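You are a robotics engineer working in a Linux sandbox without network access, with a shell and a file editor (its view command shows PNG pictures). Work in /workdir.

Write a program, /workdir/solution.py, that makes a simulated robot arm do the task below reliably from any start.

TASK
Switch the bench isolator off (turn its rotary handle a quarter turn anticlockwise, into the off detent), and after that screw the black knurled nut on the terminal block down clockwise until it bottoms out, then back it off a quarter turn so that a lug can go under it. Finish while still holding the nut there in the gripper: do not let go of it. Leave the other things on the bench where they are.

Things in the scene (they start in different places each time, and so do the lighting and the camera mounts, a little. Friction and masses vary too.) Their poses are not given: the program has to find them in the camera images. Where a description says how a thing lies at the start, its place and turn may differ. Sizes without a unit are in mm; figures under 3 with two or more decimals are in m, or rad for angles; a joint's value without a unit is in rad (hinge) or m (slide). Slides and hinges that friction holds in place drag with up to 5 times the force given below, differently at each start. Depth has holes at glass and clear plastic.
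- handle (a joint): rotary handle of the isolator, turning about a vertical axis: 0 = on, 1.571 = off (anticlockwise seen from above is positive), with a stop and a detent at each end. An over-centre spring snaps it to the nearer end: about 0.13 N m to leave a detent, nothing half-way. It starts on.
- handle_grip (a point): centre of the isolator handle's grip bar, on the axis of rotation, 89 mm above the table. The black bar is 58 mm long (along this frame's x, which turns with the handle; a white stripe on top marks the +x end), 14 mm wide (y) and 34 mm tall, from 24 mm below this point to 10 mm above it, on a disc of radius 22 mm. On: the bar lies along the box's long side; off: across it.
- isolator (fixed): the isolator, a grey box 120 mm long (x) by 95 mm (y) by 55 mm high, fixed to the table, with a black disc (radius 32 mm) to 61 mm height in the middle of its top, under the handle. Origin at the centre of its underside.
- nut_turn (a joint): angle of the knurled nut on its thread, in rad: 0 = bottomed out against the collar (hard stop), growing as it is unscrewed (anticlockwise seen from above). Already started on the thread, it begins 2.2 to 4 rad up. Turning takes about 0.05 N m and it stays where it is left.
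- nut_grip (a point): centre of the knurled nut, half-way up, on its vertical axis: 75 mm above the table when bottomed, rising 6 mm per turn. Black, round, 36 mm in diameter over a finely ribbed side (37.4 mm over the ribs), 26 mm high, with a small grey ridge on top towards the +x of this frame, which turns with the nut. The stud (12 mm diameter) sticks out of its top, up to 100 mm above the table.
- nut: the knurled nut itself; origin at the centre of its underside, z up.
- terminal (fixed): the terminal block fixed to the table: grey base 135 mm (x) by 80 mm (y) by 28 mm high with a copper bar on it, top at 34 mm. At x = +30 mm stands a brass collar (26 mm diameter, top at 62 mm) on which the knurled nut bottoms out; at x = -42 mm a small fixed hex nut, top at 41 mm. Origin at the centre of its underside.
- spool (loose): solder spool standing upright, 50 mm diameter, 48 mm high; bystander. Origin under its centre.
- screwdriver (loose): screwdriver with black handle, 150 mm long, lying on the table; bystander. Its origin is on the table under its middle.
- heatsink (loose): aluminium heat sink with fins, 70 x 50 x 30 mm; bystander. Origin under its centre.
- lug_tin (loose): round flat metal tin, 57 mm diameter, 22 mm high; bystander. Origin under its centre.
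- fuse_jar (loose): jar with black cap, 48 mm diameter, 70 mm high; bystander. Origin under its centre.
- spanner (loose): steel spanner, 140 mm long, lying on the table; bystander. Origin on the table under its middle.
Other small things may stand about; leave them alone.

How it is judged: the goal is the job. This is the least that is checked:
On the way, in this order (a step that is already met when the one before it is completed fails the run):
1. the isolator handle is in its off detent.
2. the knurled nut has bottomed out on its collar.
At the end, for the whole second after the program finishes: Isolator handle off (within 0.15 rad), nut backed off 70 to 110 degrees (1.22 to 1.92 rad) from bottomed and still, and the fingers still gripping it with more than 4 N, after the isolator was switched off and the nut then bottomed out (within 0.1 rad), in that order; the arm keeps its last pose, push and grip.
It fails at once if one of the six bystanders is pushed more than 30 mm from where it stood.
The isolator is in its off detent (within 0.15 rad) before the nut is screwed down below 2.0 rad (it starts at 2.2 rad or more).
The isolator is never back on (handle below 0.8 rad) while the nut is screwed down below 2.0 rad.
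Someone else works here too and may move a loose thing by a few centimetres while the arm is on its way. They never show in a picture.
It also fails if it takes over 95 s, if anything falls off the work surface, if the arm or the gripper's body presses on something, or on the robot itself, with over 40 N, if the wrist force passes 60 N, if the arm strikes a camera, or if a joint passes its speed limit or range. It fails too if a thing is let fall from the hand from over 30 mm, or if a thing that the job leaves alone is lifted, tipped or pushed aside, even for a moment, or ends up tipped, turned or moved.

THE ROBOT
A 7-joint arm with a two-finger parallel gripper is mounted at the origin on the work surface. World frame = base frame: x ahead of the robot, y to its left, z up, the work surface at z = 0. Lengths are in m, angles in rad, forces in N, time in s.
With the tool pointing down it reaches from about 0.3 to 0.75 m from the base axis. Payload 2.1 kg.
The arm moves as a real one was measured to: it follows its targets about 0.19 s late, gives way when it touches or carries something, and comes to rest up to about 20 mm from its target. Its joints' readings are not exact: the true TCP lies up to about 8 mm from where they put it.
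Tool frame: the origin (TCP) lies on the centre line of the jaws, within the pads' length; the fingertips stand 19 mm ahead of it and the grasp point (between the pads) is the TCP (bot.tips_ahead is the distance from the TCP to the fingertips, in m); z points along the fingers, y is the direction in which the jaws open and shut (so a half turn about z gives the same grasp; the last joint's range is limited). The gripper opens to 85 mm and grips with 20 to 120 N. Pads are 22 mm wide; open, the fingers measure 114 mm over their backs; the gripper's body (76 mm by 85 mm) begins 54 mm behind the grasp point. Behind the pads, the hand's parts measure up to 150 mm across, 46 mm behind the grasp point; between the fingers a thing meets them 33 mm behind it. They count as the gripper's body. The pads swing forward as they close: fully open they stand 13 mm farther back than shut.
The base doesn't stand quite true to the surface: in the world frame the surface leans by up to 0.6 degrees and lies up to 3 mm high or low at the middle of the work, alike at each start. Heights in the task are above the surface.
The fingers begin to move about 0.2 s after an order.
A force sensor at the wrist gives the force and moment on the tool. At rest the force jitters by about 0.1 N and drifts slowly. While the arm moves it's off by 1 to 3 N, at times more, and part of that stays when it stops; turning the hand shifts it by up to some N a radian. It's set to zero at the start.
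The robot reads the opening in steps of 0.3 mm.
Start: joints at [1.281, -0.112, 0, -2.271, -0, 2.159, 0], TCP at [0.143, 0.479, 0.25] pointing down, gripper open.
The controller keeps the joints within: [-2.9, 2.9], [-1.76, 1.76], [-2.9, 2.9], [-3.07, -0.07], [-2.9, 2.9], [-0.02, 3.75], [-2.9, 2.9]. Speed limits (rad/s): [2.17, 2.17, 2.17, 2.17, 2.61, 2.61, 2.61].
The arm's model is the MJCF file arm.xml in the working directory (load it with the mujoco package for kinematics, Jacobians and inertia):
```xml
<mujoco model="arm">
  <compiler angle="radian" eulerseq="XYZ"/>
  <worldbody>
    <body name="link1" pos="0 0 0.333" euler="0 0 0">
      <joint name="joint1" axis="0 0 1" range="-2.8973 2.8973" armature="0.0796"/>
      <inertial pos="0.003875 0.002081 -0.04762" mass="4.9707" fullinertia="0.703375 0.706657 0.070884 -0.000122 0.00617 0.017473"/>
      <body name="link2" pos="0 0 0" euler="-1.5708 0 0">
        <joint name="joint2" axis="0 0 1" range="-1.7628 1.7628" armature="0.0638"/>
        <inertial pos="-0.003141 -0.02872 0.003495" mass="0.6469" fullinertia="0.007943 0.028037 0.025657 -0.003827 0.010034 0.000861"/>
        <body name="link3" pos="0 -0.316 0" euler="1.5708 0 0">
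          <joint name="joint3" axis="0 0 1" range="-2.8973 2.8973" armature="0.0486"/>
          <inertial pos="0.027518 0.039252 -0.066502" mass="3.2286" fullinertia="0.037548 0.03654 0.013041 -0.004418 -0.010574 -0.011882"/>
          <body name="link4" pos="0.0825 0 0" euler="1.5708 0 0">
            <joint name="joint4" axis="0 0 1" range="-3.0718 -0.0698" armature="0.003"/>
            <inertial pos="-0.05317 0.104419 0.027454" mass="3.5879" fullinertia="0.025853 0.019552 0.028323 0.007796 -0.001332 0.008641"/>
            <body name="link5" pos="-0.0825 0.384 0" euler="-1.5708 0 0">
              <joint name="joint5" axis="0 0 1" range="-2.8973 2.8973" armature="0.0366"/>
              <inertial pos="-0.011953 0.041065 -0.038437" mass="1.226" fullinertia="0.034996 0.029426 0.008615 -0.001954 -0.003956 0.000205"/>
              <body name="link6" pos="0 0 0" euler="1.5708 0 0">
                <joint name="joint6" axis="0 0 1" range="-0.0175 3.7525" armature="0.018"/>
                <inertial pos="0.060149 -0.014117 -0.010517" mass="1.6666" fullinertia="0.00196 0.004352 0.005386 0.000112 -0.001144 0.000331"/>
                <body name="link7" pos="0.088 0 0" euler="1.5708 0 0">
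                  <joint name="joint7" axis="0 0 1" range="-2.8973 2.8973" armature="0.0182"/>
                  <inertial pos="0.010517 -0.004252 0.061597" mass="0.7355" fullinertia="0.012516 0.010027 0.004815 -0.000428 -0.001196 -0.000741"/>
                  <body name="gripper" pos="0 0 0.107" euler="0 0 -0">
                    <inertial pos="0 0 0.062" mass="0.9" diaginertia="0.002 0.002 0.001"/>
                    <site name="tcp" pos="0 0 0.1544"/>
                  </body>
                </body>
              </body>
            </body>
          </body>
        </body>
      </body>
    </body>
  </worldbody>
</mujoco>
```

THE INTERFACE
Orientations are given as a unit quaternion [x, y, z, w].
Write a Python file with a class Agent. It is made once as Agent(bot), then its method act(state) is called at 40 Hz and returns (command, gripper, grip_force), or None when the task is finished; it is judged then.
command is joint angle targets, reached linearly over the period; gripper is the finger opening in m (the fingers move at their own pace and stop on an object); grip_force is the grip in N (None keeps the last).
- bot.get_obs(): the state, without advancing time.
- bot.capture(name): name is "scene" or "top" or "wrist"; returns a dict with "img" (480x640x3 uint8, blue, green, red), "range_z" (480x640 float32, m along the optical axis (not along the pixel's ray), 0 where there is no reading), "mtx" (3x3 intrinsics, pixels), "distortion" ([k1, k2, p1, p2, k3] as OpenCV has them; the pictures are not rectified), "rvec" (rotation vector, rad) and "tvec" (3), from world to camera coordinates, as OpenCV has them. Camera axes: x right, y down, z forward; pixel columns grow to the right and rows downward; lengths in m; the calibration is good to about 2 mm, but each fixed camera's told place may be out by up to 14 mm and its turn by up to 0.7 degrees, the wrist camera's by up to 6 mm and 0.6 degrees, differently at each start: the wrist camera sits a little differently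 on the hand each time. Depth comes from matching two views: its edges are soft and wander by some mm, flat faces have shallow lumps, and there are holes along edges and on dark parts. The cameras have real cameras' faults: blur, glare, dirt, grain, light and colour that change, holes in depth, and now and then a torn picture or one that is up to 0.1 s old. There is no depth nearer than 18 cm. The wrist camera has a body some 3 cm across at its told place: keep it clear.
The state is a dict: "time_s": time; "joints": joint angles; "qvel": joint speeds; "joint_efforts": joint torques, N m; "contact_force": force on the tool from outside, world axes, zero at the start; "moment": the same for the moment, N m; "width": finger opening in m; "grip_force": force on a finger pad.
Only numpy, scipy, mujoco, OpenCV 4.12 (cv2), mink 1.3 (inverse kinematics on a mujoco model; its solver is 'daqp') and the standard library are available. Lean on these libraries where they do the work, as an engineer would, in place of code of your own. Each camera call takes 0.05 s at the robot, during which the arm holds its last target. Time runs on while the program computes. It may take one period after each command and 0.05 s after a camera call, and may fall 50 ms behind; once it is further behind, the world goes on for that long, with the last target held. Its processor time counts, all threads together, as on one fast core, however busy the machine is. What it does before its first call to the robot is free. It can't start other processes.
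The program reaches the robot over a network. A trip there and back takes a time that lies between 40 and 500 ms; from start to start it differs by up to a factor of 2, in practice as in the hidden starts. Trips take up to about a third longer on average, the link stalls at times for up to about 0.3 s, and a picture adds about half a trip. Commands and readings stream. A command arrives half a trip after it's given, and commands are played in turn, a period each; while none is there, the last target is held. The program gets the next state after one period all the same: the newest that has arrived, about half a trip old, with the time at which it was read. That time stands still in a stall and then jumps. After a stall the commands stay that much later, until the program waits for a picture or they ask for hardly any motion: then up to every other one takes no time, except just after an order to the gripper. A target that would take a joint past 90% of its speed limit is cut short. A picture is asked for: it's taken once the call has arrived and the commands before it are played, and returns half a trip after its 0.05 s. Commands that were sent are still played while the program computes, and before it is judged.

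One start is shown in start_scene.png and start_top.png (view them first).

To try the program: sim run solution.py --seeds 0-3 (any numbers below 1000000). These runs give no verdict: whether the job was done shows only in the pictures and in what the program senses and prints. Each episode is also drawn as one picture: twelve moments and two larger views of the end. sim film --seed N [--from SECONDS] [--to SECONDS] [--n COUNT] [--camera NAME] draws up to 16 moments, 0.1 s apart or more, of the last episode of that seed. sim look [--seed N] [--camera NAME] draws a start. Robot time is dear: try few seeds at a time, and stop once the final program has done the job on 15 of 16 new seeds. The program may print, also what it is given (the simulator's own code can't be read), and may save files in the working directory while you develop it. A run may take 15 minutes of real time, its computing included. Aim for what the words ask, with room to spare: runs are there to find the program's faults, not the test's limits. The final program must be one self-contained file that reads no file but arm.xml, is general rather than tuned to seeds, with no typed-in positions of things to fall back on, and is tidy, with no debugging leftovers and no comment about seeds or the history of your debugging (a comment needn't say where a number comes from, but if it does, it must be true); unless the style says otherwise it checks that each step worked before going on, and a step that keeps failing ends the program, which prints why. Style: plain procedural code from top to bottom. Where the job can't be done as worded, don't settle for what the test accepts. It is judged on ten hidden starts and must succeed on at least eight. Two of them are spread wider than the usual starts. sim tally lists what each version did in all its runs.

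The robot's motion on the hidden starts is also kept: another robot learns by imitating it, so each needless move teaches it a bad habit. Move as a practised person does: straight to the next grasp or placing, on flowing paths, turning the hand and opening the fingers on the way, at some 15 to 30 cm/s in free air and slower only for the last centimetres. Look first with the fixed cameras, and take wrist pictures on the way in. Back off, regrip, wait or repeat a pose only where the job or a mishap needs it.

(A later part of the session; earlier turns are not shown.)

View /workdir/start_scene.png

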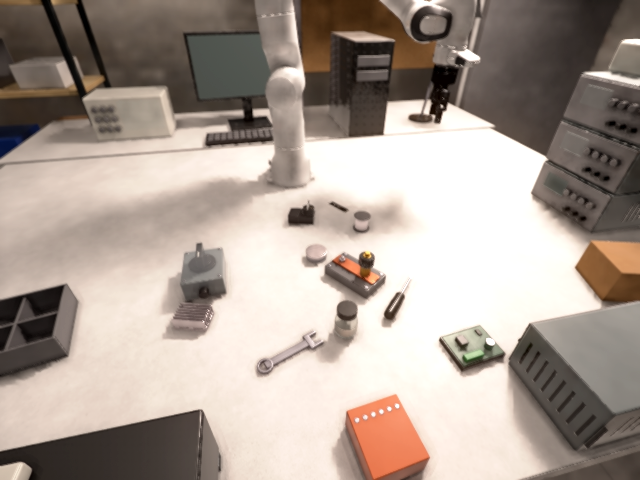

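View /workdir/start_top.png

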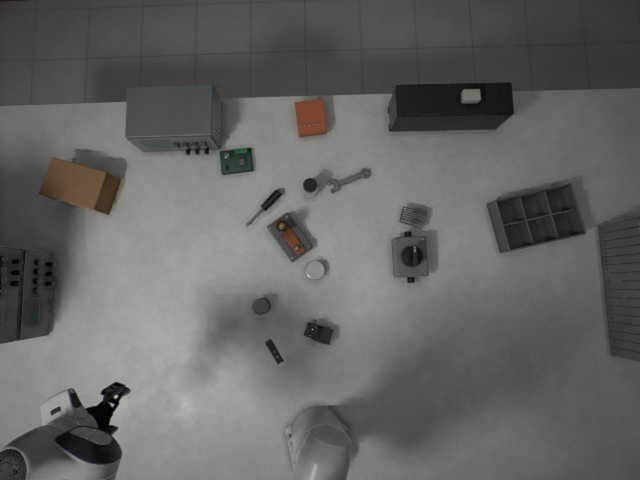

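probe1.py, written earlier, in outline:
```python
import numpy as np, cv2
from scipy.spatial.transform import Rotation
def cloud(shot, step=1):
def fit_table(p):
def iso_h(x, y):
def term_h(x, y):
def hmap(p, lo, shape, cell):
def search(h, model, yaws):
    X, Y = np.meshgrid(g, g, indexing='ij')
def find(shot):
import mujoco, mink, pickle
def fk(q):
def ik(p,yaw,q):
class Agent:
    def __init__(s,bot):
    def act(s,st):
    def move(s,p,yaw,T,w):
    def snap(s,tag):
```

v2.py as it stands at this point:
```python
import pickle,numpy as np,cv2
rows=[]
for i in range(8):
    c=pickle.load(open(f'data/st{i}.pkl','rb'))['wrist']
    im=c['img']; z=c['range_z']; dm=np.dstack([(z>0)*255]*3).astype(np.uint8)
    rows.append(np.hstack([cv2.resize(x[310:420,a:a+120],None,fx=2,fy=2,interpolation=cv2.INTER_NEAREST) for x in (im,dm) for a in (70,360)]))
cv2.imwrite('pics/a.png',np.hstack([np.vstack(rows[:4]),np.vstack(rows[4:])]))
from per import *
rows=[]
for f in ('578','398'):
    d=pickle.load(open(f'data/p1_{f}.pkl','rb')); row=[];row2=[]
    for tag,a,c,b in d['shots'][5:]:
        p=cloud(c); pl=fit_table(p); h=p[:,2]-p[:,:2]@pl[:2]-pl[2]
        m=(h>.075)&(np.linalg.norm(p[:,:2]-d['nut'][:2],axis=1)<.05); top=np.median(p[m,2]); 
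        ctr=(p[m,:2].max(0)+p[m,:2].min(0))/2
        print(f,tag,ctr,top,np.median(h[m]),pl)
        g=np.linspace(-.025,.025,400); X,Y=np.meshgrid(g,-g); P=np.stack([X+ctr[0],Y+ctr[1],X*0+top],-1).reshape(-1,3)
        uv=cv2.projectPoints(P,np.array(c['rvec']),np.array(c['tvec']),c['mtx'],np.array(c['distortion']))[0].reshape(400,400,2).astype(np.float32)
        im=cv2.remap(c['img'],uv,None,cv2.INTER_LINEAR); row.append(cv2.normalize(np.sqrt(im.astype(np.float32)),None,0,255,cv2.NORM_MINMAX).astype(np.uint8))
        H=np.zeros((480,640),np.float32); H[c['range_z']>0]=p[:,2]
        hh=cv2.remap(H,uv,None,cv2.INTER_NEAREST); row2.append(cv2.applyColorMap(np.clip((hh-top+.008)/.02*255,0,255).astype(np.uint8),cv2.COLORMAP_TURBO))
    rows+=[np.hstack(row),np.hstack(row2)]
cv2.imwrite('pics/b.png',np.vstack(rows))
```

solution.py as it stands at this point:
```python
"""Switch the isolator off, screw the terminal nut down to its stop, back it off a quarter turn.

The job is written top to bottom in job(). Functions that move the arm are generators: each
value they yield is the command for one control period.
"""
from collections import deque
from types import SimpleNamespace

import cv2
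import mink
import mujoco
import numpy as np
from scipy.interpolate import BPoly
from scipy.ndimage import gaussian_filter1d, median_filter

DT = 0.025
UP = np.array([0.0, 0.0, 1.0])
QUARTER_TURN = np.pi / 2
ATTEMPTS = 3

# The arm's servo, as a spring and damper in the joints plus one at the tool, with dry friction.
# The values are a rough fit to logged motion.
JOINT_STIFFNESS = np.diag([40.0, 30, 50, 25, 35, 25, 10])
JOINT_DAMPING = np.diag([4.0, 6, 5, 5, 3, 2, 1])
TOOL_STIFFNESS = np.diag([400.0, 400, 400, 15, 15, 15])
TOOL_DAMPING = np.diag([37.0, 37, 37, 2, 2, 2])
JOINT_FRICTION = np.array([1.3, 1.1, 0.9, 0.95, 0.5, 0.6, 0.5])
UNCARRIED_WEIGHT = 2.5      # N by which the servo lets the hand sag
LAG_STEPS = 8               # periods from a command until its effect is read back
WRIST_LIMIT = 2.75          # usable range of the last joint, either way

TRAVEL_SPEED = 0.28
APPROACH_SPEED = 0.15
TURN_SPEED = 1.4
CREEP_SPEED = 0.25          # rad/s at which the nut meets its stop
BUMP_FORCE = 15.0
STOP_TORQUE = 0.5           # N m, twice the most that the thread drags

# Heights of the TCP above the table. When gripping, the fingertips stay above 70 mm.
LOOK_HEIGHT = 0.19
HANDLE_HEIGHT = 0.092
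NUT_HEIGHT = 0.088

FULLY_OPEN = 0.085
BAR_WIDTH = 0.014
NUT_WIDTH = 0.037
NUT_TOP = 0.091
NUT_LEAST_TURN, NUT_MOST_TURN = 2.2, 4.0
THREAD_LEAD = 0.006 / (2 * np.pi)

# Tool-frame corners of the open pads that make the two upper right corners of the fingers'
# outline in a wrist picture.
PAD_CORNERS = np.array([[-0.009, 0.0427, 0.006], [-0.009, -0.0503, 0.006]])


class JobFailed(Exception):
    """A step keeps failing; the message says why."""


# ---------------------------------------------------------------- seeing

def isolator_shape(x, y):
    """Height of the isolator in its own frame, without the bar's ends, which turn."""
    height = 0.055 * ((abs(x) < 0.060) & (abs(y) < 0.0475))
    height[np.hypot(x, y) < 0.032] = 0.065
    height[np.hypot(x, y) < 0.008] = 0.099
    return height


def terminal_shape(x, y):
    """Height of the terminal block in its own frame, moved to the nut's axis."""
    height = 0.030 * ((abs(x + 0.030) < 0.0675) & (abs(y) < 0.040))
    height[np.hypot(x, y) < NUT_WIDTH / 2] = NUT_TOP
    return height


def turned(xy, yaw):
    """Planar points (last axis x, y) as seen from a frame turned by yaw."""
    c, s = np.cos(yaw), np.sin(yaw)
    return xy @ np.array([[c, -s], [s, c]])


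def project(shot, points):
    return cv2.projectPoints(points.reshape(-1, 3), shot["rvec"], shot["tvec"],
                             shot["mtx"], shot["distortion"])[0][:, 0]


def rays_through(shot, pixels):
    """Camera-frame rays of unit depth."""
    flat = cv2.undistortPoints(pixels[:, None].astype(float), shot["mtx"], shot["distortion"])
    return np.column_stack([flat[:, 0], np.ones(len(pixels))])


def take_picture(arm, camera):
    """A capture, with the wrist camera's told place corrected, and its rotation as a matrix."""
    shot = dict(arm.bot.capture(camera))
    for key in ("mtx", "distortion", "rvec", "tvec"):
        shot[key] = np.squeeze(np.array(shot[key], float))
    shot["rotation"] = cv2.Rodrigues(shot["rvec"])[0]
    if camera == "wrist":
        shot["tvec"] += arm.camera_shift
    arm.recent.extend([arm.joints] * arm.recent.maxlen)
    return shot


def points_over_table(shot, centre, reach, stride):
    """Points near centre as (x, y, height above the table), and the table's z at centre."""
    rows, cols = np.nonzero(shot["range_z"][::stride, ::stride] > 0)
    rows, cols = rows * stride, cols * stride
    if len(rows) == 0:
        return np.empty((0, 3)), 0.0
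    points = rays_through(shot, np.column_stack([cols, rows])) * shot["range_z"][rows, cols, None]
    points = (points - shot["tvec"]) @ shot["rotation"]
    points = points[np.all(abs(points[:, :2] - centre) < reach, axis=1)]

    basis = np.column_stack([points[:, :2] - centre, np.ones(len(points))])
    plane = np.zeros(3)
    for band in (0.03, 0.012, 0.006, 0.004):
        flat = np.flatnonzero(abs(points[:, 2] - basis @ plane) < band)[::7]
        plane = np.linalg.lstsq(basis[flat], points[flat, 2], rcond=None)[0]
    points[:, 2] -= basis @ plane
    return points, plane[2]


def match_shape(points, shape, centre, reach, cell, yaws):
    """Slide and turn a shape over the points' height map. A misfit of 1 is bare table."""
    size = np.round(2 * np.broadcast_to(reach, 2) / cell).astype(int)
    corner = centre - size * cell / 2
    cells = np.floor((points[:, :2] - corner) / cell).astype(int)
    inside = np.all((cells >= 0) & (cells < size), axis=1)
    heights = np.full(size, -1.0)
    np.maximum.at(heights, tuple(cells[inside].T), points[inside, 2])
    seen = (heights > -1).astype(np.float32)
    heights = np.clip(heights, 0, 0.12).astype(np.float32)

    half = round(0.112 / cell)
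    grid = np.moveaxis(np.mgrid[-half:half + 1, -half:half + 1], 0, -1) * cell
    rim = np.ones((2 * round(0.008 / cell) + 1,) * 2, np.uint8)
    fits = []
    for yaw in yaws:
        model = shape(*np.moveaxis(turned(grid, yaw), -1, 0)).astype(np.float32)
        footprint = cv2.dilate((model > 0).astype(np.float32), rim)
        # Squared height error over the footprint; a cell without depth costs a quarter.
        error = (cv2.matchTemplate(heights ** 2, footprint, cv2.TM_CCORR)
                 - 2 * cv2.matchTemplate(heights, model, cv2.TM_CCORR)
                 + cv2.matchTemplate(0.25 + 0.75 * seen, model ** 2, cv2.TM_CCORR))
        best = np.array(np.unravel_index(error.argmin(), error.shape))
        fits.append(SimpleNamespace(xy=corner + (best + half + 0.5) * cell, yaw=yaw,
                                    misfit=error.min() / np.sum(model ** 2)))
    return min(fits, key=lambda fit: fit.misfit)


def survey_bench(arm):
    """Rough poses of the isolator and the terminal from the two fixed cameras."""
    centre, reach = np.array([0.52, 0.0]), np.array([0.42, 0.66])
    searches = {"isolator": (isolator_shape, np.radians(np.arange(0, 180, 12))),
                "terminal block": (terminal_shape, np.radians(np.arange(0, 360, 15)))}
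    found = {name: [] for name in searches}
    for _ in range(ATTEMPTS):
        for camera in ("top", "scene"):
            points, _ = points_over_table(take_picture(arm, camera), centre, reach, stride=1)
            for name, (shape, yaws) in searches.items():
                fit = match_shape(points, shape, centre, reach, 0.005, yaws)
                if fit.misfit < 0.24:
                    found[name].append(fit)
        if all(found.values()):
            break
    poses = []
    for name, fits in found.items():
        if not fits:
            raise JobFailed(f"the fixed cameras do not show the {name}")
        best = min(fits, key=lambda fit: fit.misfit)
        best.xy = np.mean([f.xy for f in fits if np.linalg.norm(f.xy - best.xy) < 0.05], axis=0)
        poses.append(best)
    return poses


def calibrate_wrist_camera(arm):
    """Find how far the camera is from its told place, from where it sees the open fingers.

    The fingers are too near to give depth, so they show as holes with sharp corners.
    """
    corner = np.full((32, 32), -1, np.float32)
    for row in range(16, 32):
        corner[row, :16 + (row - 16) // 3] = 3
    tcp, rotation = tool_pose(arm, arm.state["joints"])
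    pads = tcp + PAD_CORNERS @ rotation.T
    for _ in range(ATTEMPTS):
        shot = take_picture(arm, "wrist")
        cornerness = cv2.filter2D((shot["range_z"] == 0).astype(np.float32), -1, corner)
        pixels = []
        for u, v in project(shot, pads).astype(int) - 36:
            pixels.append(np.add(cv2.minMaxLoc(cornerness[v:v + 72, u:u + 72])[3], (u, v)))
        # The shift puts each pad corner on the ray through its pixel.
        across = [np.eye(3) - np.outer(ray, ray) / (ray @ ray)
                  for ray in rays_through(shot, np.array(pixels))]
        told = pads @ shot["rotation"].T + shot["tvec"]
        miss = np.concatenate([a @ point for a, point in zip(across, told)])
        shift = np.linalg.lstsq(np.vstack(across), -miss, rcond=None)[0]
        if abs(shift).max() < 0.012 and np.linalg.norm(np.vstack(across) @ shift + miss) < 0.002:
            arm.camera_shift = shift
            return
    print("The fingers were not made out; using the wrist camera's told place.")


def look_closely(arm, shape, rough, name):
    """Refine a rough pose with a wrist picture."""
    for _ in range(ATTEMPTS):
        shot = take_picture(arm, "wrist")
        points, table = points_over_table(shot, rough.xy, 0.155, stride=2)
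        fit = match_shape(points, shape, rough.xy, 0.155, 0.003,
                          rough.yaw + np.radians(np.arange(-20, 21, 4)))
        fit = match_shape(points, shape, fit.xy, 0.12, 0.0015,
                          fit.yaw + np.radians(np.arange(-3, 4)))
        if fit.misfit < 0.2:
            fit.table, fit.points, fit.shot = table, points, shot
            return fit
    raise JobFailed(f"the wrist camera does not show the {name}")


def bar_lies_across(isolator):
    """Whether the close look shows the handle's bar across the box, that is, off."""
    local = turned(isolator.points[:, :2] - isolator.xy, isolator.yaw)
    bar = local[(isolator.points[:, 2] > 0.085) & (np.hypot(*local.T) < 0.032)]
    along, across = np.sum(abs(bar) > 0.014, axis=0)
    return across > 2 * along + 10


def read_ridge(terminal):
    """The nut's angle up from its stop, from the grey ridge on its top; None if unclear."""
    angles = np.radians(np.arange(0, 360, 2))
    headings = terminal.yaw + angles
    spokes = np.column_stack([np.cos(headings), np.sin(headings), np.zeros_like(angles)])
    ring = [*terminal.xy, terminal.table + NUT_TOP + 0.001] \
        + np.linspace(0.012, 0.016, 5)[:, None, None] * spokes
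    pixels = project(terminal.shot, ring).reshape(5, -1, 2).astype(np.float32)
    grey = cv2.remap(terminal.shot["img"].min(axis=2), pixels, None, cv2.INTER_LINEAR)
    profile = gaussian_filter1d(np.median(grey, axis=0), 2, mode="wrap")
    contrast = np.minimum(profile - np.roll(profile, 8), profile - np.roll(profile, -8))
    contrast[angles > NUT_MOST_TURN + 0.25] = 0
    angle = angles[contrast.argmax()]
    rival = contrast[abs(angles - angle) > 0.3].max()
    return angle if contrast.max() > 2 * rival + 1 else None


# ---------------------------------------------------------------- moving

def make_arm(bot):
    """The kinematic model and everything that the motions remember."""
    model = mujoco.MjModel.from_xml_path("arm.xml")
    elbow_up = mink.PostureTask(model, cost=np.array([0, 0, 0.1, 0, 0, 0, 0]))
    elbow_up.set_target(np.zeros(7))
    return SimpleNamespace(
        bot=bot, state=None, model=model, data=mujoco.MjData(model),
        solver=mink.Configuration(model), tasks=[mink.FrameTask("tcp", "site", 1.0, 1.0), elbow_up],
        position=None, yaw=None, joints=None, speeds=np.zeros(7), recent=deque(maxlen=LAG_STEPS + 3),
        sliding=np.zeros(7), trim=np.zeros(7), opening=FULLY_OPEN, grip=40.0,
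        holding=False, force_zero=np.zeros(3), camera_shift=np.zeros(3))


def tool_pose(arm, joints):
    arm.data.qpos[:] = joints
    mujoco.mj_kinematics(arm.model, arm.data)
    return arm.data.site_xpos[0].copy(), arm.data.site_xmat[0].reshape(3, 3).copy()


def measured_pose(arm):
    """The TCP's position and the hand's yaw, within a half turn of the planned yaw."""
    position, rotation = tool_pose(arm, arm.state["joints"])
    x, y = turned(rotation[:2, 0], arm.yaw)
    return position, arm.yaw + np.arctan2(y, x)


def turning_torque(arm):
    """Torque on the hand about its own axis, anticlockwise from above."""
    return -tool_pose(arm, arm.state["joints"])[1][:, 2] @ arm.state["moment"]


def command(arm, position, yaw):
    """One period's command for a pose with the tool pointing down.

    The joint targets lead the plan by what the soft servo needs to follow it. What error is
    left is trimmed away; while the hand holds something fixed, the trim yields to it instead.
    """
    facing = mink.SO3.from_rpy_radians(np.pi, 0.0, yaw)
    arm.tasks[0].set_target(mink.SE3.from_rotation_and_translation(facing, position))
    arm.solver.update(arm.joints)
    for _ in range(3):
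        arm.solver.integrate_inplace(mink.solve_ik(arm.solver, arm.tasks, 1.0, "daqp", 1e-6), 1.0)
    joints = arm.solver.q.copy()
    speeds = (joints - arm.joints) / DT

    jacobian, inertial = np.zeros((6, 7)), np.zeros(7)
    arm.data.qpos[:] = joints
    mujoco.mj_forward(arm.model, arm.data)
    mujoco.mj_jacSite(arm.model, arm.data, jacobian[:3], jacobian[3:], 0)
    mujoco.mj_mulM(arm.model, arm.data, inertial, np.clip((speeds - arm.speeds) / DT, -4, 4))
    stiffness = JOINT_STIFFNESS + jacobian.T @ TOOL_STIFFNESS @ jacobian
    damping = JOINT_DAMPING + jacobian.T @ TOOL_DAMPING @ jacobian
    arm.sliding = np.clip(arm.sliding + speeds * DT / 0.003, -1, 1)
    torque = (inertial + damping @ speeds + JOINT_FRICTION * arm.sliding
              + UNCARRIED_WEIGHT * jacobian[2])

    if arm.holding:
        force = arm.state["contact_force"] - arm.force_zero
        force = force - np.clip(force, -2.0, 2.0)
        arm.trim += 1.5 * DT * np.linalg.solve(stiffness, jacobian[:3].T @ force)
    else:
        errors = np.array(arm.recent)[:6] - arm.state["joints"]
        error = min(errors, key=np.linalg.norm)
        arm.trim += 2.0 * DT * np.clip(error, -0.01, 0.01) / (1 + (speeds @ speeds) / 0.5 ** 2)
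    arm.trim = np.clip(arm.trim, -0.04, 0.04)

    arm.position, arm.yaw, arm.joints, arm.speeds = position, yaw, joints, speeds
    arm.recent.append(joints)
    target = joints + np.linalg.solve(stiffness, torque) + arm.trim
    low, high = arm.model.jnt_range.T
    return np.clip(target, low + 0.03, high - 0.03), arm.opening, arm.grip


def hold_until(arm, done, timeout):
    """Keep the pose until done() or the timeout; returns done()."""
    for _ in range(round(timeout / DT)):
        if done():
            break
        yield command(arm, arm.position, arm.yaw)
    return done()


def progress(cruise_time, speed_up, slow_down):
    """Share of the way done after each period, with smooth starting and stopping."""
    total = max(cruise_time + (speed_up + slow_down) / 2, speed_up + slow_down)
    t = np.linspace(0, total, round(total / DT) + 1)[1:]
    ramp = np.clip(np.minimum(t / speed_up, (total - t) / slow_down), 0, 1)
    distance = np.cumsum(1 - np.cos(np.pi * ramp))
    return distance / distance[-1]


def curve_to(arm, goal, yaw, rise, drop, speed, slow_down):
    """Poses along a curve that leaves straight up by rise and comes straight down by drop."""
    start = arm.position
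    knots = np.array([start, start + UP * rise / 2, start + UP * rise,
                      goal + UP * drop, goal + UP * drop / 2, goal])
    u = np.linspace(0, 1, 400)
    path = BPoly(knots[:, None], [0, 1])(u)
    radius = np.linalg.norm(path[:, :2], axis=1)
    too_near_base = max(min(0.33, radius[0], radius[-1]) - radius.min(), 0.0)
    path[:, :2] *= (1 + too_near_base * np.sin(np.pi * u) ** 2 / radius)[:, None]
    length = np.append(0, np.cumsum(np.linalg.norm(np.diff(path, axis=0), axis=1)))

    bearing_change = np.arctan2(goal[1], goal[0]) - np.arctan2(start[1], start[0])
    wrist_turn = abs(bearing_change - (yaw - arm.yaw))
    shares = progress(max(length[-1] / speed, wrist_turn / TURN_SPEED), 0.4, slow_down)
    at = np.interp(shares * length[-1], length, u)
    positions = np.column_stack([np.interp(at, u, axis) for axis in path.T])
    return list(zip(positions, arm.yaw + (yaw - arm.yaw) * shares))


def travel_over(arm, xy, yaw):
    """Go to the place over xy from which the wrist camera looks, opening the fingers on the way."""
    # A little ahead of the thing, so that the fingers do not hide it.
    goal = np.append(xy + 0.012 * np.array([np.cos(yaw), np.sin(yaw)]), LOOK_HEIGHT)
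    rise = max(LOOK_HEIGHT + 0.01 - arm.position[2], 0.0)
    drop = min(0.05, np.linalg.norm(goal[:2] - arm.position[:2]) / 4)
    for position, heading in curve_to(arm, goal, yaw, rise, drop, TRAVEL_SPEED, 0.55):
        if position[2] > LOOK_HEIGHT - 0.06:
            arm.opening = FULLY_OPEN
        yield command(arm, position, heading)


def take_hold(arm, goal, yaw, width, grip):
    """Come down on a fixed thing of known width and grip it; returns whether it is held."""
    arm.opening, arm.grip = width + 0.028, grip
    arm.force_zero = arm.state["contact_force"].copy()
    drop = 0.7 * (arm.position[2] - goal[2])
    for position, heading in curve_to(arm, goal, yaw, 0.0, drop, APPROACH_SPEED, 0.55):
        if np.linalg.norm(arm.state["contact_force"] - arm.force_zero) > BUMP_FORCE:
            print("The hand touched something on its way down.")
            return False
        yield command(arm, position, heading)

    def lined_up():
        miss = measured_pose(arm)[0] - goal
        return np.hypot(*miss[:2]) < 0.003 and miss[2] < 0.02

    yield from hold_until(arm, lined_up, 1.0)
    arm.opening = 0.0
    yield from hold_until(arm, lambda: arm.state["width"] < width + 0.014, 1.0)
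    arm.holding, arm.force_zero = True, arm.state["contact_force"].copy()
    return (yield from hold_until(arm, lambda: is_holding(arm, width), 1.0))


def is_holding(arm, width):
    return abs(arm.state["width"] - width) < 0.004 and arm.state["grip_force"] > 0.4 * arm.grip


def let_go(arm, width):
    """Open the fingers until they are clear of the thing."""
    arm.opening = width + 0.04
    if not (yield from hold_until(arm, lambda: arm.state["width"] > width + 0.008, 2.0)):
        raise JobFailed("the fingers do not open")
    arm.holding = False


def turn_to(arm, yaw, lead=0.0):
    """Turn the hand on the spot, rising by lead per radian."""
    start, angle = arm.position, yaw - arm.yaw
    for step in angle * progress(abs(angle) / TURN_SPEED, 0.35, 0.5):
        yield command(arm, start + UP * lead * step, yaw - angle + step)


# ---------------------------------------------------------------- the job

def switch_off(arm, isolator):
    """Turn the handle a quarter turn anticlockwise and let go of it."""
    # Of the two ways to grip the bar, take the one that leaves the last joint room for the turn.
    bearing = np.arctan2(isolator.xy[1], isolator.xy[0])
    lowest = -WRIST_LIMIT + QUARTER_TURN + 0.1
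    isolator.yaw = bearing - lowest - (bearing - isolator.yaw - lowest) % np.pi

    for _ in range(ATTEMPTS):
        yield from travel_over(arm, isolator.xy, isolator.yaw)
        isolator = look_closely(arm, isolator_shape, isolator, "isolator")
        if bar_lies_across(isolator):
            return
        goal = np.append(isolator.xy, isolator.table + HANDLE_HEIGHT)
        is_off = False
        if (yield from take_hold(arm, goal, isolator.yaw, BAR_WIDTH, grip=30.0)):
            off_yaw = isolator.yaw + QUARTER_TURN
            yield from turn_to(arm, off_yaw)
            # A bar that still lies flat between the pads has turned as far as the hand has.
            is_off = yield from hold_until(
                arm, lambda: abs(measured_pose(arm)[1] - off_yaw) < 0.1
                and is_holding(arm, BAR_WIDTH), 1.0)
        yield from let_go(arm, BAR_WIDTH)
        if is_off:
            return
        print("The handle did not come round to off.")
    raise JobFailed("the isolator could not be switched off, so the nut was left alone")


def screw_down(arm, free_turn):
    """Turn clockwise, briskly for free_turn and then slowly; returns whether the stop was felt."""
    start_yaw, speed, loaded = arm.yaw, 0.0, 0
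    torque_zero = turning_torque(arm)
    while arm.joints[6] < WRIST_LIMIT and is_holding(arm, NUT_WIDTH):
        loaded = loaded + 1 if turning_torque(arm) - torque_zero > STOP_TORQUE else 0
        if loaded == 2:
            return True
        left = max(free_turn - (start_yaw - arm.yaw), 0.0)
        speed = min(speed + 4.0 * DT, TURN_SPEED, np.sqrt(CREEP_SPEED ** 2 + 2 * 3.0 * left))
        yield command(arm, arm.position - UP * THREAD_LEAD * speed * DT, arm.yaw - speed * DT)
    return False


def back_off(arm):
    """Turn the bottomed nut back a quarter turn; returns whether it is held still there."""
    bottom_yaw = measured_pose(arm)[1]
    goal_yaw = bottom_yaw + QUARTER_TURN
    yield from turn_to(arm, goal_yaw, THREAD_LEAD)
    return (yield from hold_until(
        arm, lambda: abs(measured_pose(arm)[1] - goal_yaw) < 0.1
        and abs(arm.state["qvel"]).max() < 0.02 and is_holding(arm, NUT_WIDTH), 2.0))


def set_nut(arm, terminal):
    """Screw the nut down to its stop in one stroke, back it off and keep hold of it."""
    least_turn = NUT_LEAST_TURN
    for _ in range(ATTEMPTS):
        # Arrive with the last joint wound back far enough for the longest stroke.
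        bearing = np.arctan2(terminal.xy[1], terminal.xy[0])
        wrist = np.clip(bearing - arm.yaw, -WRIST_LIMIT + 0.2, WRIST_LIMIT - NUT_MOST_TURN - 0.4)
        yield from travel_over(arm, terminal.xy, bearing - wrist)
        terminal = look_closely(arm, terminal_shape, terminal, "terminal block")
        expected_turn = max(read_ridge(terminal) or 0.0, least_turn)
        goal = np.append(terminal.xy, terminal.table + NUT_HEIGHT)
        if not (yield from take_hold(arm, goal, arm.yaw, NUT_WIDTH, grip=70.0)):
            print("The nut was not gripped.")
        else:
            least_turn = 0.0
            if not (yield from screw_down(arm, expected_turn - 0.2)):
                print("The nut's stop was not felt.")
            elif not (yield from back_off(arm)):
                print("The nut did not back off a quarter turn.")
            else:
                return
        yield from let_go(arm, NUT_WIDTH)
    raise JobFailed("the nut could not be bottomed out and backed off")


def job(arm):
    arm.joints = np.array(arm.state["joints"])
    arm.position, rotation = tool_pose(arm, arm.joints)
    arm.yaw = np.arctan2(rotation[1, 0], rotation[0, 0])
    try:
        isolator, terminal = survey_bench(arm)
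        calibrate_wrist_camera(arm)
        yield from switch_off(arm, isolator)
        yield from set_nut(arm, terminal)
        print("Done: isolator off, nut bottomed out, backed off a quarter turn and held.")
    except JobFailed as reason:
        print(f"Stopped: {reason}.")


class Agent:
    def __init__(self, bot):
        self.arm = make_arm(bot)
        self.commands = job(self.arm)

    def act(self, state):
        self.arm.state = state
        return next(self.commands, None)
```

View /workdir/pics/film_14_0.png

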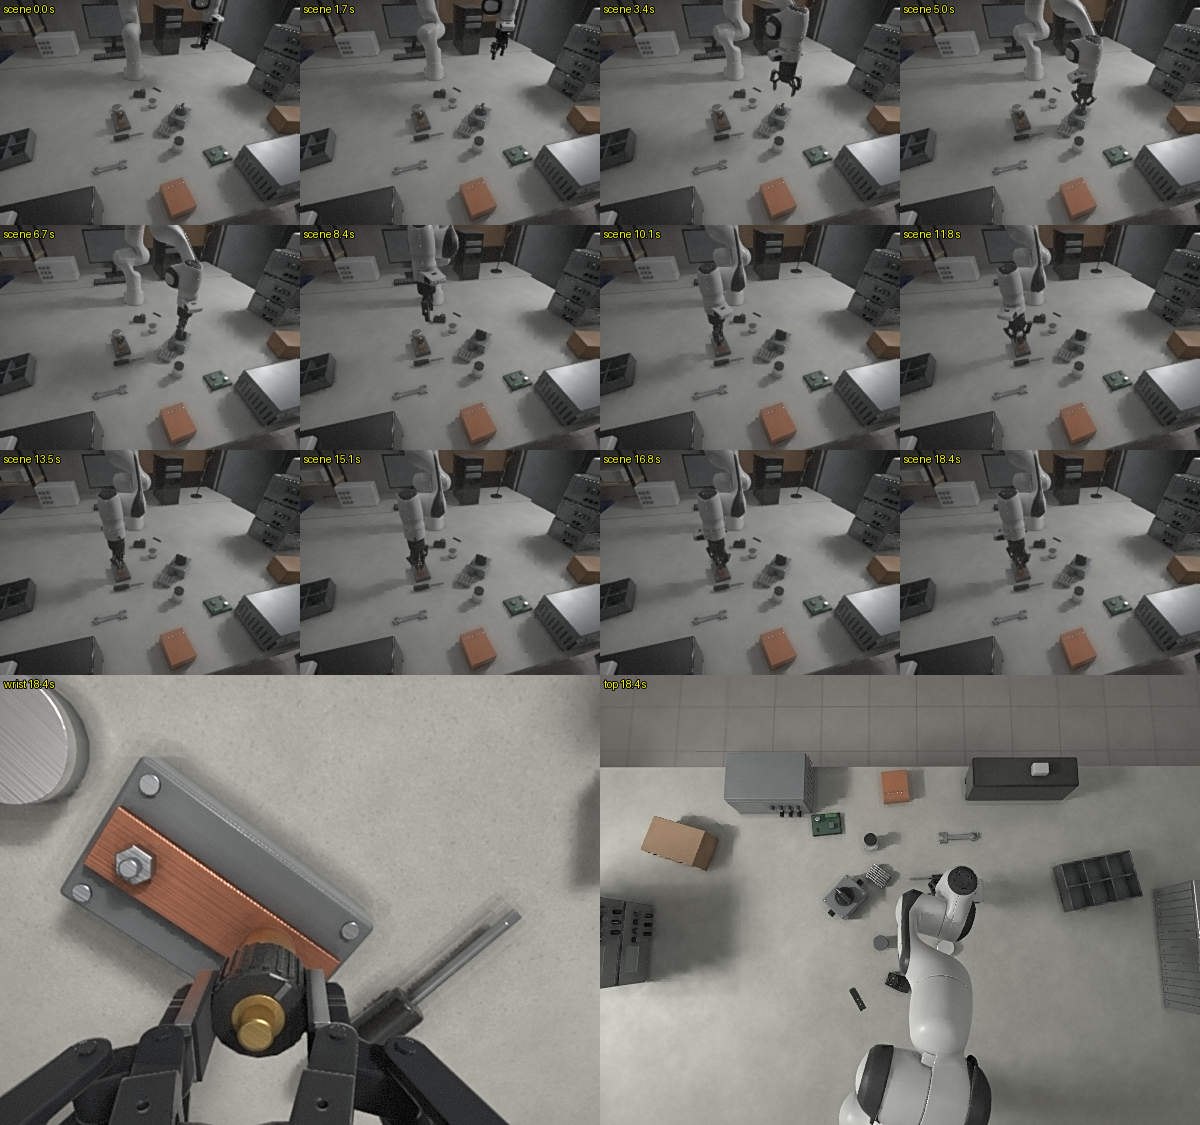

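```bash
cd /workdir; python - <<'E'
s=open('solution.py').read()
def rep(a,b):
    global s
    assert s.count(a)==1,a
    s=s.replace(a,b)
rep("STOP_TORQUE = 0.5           # N m, twice the most that the thread drags","STOP_TORQUE = 0.6           # N m, over twice the most that the thread drags")
rep("""FULLY_OPEN = 0.085
BAR_WIDTH = 0.014
NUT_WIDTH = 0.037
""","""FULLY_OPEN = 0.085
CLEARANCE = 0.014           # between each pad and a thing on the way down to it
BAR_WIDTH = 0.014
NUT_WIDTH = 0.036
""")
rep("height[np.hypot(x, y) < NUT_WIDTH / 2] = NUT_TOP","height[np.hypot(x, y) < 0.0185] = NUT_TOP")
rep("""        holding=False, force_zero=np.zeros(3), camera_shift=np.zeros(3))""","""        phase="free", force_zero=np.zeros(3), torque_zero=0.0, camera_shift=np.zeros(3))""")
rep("""    return -tool_pose(arm, arm.state["joints"])[1][:, 2] @ arm.state["moment"]""","""    return -tool_pose(arm, arm.state["joints"])[1][:, 2] @ arm.state["moment"] - arm.torque_zero""")
rep("""    The joint targets lead the plan by what the soft servo needs to follow it. What error is
    left is trimmed away; while the hand holds something fixed, the trim yields to it instead.
""","""    The joint targets lead the plan by what the soft servo needs to follow it. A trim on top
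    removes the remaining error on an approach, gives way to a held thing, and fades otherwise.
""")
rep("""    if arm.holding:
""","""    if arm.phase == "approach":
        errors = np.array(arm.recent)[:6] - arm.state["joints"]
        arm.trim += 2.0 * DT * np.clip(min(errors, key=np.linalg.norm), -0.01, 0.01)
    elif arm.phase == "holding":
""")
rep("""        errors = np.array(arm.recent)[:6] - arm.state["joints"]
        error = min(errors, key=np.linalg.norm)
        arm.trim += 2.0 * DT * np.clip(error, -0.01, 0.01) / (1 + (speeds @ speeds) / 0.5 ** 2)
""","""        arm.trim *= 1 - DT / 0.5
""")
rep('''from which the wrist camera looks, opening the fingers on the way."""''','''from which the wrist camera looks."""''')
rep("""        if position[2] > LOOK_HEIGHT - 0.06:
            arm.opening = FULLY_OPEN
""","")
a=s.index("def take_hold"); b=s.index("def turn_to")
s=s[:a]+'''def take_hold(arm, goal, yaw, width, grip):
    """Come down on a fixed thing of known width and grip it; returns whether it is held."""
    arm.phase, arm.opening, arm.grip = "approach", width + 2 * CLEARANCE, grip
    arm.force_zero = arm.state["contact_force"].copy()

    def bumped():
        return np.linalg.norm(arm.state["contact_force"] - arm.force_zero) > BUMP_FORCE

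    def lined_up():
        miss = measured_pose(arm)[0] - goal
        return np.hypot(*miss[:2]) < 0.0045 and miss[2] < 0.012

    drop = 0.7 * (arm.position[2] - goal[2])
    for position, heading in curve_to(arm, goal, yaw, 0.0, drop, APPROACH_SPEED, 0.55):
        if bumped():
            break
        yield command(arm, position, heading)
    yield from hold_until(arm, lambda: bumped() or lined_up(), 2.0)
    if bumped() or not lined_up():
        print("The hand was kept from reaching its grasp.")
        return False

    arm.opening = 0.0
    yield from hold_until(arm, lambda: arm.state["width"] < width + 1.5 * CLEARANCE, 2.0)
    arm.phase, arm.force_zero = "holding", arm.state["contact_force"].copy()
    arm.torque_zero += turning_torque(arm)
    return (yield from hold_until(arm, lambda: is_holding(arm, width), 2.0))


def is_holding(arm, width):
    return abs(arm.state["width"] - width) < 0.005 and arm.state["grip_force"] > 0.4 * arm.grip


def let_go(arm, width):
    """Open the fingers, wide enough for the nut, and wait until they are clear of the thing."""
    arm.opening = NUT_WIDTH + 2 * CLEARANCE
    if not (yield from hold_until(arm, lambda: arm.state["width"] > width + 0.006, 2.0)):
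        raise JobFailed("the fingers do not open")
    arm.phase = "free"


'''+s[b:]
a=s.index("def turn_to"); b=s.index("# ---------------------------------------------------------------- the job")
s=s[:a]+s[b:]
rep("""            off_yaw = isolator.yaw + QUARTER_TURN
            yield from turn_to(arm, off_yaw)
""","""            for share in progress(QUARTER_TURN / TURN_SPEED, 0.35, 0.5):
                yield command(arm, goal, isolator.yaw + share * QUARTER_TURN)
            off_yaw = arm.yaw
""")
rep("grip=30.0","grip=45.0")
rep("and is_holding(arm, BAR_WIDTH), 1.0)","and is_holding(arm, BAR_WIDTH), 2.0)")
rep("""    torque_zero = turning_torque(arm)
""","")
rep("turning_torque(arm) - torque_zero > STOP","turning_torque(arm) > STOP")
rep("""    bottom_yaw = measured_pose(arm)[1]
    goal_yaw = bottom_yaw + QUARTER_TURN
    yield from turn_to(arm, goal_yaw, THREAD_LEAD)
    return (yield from hold_until(
        arm, lambda: abs(measured_pose(arm)[1] - goal_yaw) < 0.1
""","""    start, start_yaw, bottom_yaw = arm.position, arm.yaw, measured_pose(arm)[1]
    for share in progress(QUARTER_TURN / TURN_SPEED, 0.35, 0.5):
        # Count from where the stop unloads, which allows for wind-up and slip in the grip.
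        if turning_torque(arm) > STOP_TORQUE / 3:
            bottom_yaw = measured_pose(arm)[1]
        angle = share * (bottom_yaw + QUARTER_TURN - start_yaw)
        yield command(arm, start + UP * THREAD_LEAD * angle, start_yaw + angle)
    return (yield from hold_until(
        arm, lambda: abs(measured_pose(arm)[1] - bottom_yaw - QUARTER_TURN) < 0.1
""")
a=s.index("        if not (yield from take_hold(arm, goal, arm.yaw, NUT_WIDTH"); b=s.index("        yield from let_go(arm, NUT_WIDTH)")
s=s[:a]+'''        if (yield from take_hold(arm, goal, arm.yaw, NUT_WIDTH, grip=70.0)):
            start_yaw = arm.yaw
            felt_stop = yield from screw_down(arm, expected_turn - 0.2)
            stroke = start_yaw - measured_pose(arm)[1]
            least_turn -= stroke
            if not felt_stop or least_turn > 0.2:
                print(f"The nut did not meet its collar in a stroke of {stroke:.2f} rad.")
            elif (yield from back_off(arm)):
                print(f"The nut met its collar after {stroke:.2f} rad "
                      f"({expected_turn:.2f} expected).")
                return
            else:
                print("The nut did not back off a quarter turn.")
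        else:
            print("The nut was not gripped.")
'''+s[b:]
open('solution.py','w').write(s)
w=open('wrap.txt').read().replace("a.holding","a.phase=='holding'")
open('wrap.txt','w').write(w)
E
cat > summ.py <<'E'
import pickle,sys,numpy as np,cv2
from probe1 import fk
import solution as S
np.set_printoptions(precision=1,suppress=True,linewidth=220,sign=' ',floatmode='fixed')
tiles=[]
for n in sys.argv[1:]:
    d=pickle.load(open(f'data/r_{n}.pkl','rb')); L=d['log']; h=np.array([l[6] for l in L]).astype(int)
    on=np.flatnonzero(np.diff(h)==1)+1; off=list(np.flatnonzero(np.diff(h)==-1))+[len(L)-1]
    print(n,'max dt',round(np.diff([l[0]['time_s'] for l in L])[2:].max(),2))
    for a,b in zip(on,off):
        P,R=fk(L[a][0]['joints']); P2,_=fk(L[a+15][0]['joints']); F=np.array([l[0]['contact_force'] for l in L[a:b]])
        Mz=np.array([-fk(l[0]['joints'])[1][:,2]@l[0]['moment'] for l in L[a:b]]); q7=np.array([l[0]['joints'][6] for l in L[a:b+1]])
        print('  err(tool)',R.T@(P-L[a][2])*1e3,'drag',R.T@(P2-P)*1e3,'F peak %.0f med %.1f'%(np.linalg.norm(F,axis=1).max(),np.median(np.linalg.norm(F,axis=1))),'Mz %.2f..%.2f med %.2f'%(Mz.min(),Mz.max(),np.median(Mz)),'w %.1f'%(L[a+30][0]['width']*1e3),'q7 %.2f max %.2f end %.2f'%(q7[0],q7.max(),q7[-1]), 'backoff %.2f'%(q7[np.flatnonzero(Mz>.3)[0]]-q7[-1]) if b==len(L)-1 and (Mz>.3).any() else '')
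    name,xy,yaw,table,_=d['looks'][-1]; c=d['shots'][-2][1]
    g=np.linspace(-.025,.025,240); X,Y=np.meshgrid(g,-g); W=S.turned(np.stack([X,Y],-1),-yaw)+xy
    uv=S.project(c,np.dstack([W,X*0+table+.0896])).reshape(240,240,2).astype(np.float32)
    t=cv2.normalize(np.sqrt(cv2.remap(c['img'],uv,None,cv2.INTER_LINEAR).astype(np.float32)),None,0,255,cv2.NORM_MINMAX).astype(np.uint8)
    name,xy,yaw,table,_=d['looks'][0]; c=d['shots'][-1][1]
    W=S.turned(np.stack([X,Y],-1)*4,-yaw)+xy; uv=S.project(c,np.dstack([W,X*0+.07])).reshape(240,240,2).astype(np.float32)
    t2=cv2.normalize(np.sqrt(cv2.remap(c['img'],uv,None,cv2.INTER_CUBIC).astype(np.float32)),None,0,255,cv2.NORM_MINMAX).astype(np.uint8)
    tiles.append(np.vstack([t,t2]))
cv2.imwrite('pics/a.png',np.hstack(tiles))
E
cat solution.py wrap.txt > dev.py; sim run dev.py --seeds 2-7 | tee out.txt; python summ.py $(grep -o 'r_[0-9]*' out.txt | cut -c3-)
```

View /workdir/pics/a.png

```text
seed 2: ran (17.52 s, 0.19 s of it while the program computed)
  peaks (forces smoothed over 0.04 s; joint_speed as a share of its limit): {'wrist_N': 11.93, 'joint_speed': 0.57}
  printed:
    2.48 isolator [0.4888 0.2912] moved [ 3.7 -3.7] yaw -0.23 misfit 0.079 table 0.0004 
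    8.58 terminal block [ 0.6472 -0.2198] moved [ 2.2 -9.8] yaw 5.97 misfit 0.059 table -0.0006 ridge 3.1066860685499065
    The nut met its collar after 3.25 rad (3.11 expected).
    Done: isolator off, nut bottomed out, backed off a quarter turn and held.
    final ridge None shift [1.3 4.1 0. ]
    /workdir/data/r_4887.pkl
seed 3: ran (18.41 s, 0.17 s of it while the program computed)
  peaks (forces smoothed over 0.04 s; joint_speed as a share of its limit): {'wrist_N': 14.42, 'joint_speed': 0.59}
  printed:
    3.66 isolator [ 0.4212 -0.1823] moved [ 3.7 -2.3] yaw 0.33 misfit 0.079 table -0.0012 
    9.78 terminal block [0.5592 0.2628] moved [6.8 5.3] yaw 5.93 misfit 0.075 table 0.0000 ridge 2.897246558310587
    The nut met its collar after 2.94 rad (2.90 expected).
    Done: isolator off, nut bottomed out, backed off a quarter turn and held.
    final ridge None shift [ 0.7  0.3 -5.4]
    /workdir/data/r_4212.pkl
seed 4: ran (18.72 s, 0.21 s of it while the program computed)
  peaks (forces smoothed over 0.04 s; joint_speed as a share of its limit): {'wrist_N': 12.83, 'joint_speed': 0.57}
  printed:
    2.66 isolator [0.5128 0.2692] moved [12.8 -0.7] yaw -0.14 misfit 0.080 table 0.0014 
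    9.00 terminal block [ 0.4953 -0.2858] moved [12.8 -8.3] yaw 5.72 misfit 0.064 table 0.0006 ridge 3.6651914291880923
    The nut met its collar after 3.86 rad (3.67 expected).
    Done: isolator off, nut bottomed out, backed off a quarter turn and held.
    final ridge 0.6981317007977318 shift [ 0.5 -2.2  1.8]
    /workdir/data/r_5127.pkl
seed 5: ran (19.78 s, 0.21 s of it while the program computed)
  peaks (forces smoothed over 0.04 s; joint_speed as a share of its limit): {'wrist_N': 13.66, 'joint_speed': 0.61}
  printed:
    4.20 isolator [ 0.5308 -0.2818] moved [ 0.8 -6.7] yaw 0.02 misfit 0.077 table -0.0010 
    10.50 terminal block [0.5292 0.2273] moved [6.8 2.3] yaw 5.97 misfit 0.074 table 0.0002 ridge 3.3161255787892263
    The nut met its collar after 3.41 rad (3.32 expected).
    Done: isolator off, nut bottomed out, backed off a quarter turn and held.
    final ridge 1.710422666954443 shift [ 1.9 -4.8 -1. ]
    /workdir/data/r_5307.pkl
seed 6: ran (16.63 s, 0.15 s of it while the program computed)
  peaks (forces smoothed over 0.04 s; joint_speed as a share of its limit): {'wrist_N': 12.71, 'joint_speed': 0.64}
  printed:
    2.64 isolator [0.4328 0.1387] moved [5.2 3.8] yaw 0.05 misfit 0.072 table -0.0001 
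    8.28 terminal block [ 0.5728 -0.1438] moved [ 5.2 -3.8] yaw 5.88 misfit 0.062 table -0.0005 ridge 2.303834612632515
    The nut met its collar after 2.33 rad (2.30 expected).
    Done: isolator off, nut bottomed out, backed off a quarter turn and held.
    final ridge None shift [ 2.4  1.6 -6.4]
    /workdir/data/r_4327.pkl
seed 7: ran (20.59 s, 0.14 s of it while the program computed)
  peaks (forces smoothed over 0.04 s; joint_speed as a share of its limit): {'wrist_N': 12.71, 'joint_speed': 0.67}
  printed:
    4.10 isolator [ 0.4242 -0.2488] moved [  6.7 -11.2] yaw -0.16 misfit 0.079 table -0.0006 
    10.82 terminal block [0.5773 0.3958] moved [9.8 0.8] yaw 0.63 misfit 0.065 table 0.0014 ridge 2.722713633111154
    The nut met its collar after 2.77 rad (2.72 expected).
    Done: isolator off, nut bottomed out, backed off a quarter turn and held.
    final ridge 0.9424777960769379 shift [-1.2  0.9 -2.9]
    /workdir/data/r_4242.pkl
seed 2 drawn, picture: /workdir/pics/film_20_2.png
seed 3 drawn, picture: /workdir/pics/film_20_3.png
seed 4 drawn, picture: /workdir/pics/film_20_4.png
seed 5 drawn, picture: /workdir/pics/film_20_5.png
seed 6 drawn, picture: /workdir/pics/film_20_6.png
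seed 7 drawn, picture: /workdir/pics/film_20_7.png
6 run
4887 max dt 0.16
  err(tool) [-1.8 -1.4 -0.5] drag [ 0.0  1.4 -0.1] F peak 24 med 5.4 Mz -0.20..0.45 med 0.04 w 13.4 q7 0.77 max 0.77 end -0.81 
  err(tool) [-0.3 -0.5 -0.6] drag [ 0.1 -1.2 -0.3] F peak 26 med 3.5 Mz -0.10..1.08 med 0.04 w 33.9 q7 -1.67 max 1.60 end -0.02 backoff 1.57
4212 max dt 0.25
  err(tool) [-0.2 -0.3 -0.5] drag [ 0.2 -2.7 -0.1] F peak 30 med 5.3 Mz -0.21..0.17 med -0.01 w 13.4 q7 -0.74 max -0.74 end -2.31 
  err(tool) [-0.6 -1.4 -0.8] drag [ 0.4 -0.5 -0.0] F peak 14 med 2.5 Mz -0.09..1.23 med 0.05 w 33.9 q7 -1.65 max 1.32 end -0.30 backoff 1.57
5127 max dt 0.32
  err(tool) [-0.3  0.1  0.1] drag [-0.0  0.0 -0.1] F peak 10 med 3.5 Mz -0.42..0.12 med -0.14 w 13.4 q7 0.62 max 0.62 end -0.94 
  err(tool) [-0.9  0.5 -2.0] drag [ 0.2 -2.5  0.0] F peak 22 med 4.0 Mz -0.10..1.06 med 0.04 w 33.9 q7 -1.95 max 1.93 end 0.31 backoff 1.58
5307 max dt 0.25
  err(tool) [-0.6 -0.6 -0.5] drag [ 0.1 -1.8  0.0] F peak 14 med 5.6 Mz -0.23..0.19 med -0.02 w 13.4 q7 -0.51 max -0.51 end -2.08 
  err(tool) [-0.7 -0.2 -0.9] drag [ 0.4 -1.4 -0.2] F peak 27 med 3.0 Mz -0.11..1.41 med 0.03 w 33.9 q7 -1.66 max 1.80 end 0.18 backoff 1.56
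4327 max dt 0.36
  err(tool) [-0.6 -1.3  0.4] drag [ 0.0 -0.3 -0.1] F peak 9 med 4.6 Mz -0.34..0.13 med -0.08 w 13.4 q7 0.26 max 0.26 end -1.31 
  err(tool) [-0.6 -0.2 -0.4] drag [ 0.0 -1.8 -0.4] F peak 29 med 3.3 Mz -0.06..1.49 med 0.06 w 33.9 q7 -1.87 max 0.50 end -1.14 backoff 1.58
4242 max dt 0.28
  err(tool) [-0.1 -0.3 -1.0] drag [ 0.0 -1.7  0.0] F peak 18 med 6.0 Mz -0.21..0.11 med -0.05 w 13.4 q7 -0.37 max -0.37 end -1.94 
  err(tool) [ 2.1 -3.9  8.3] drag [ 0.0  2.3 -1.1] F peak 6 med 4.3 Mz -0.11..1.68 med 0.06 w 34.5 q7 -1.66 max 1.16 end -0.47 backoff 1.56
```

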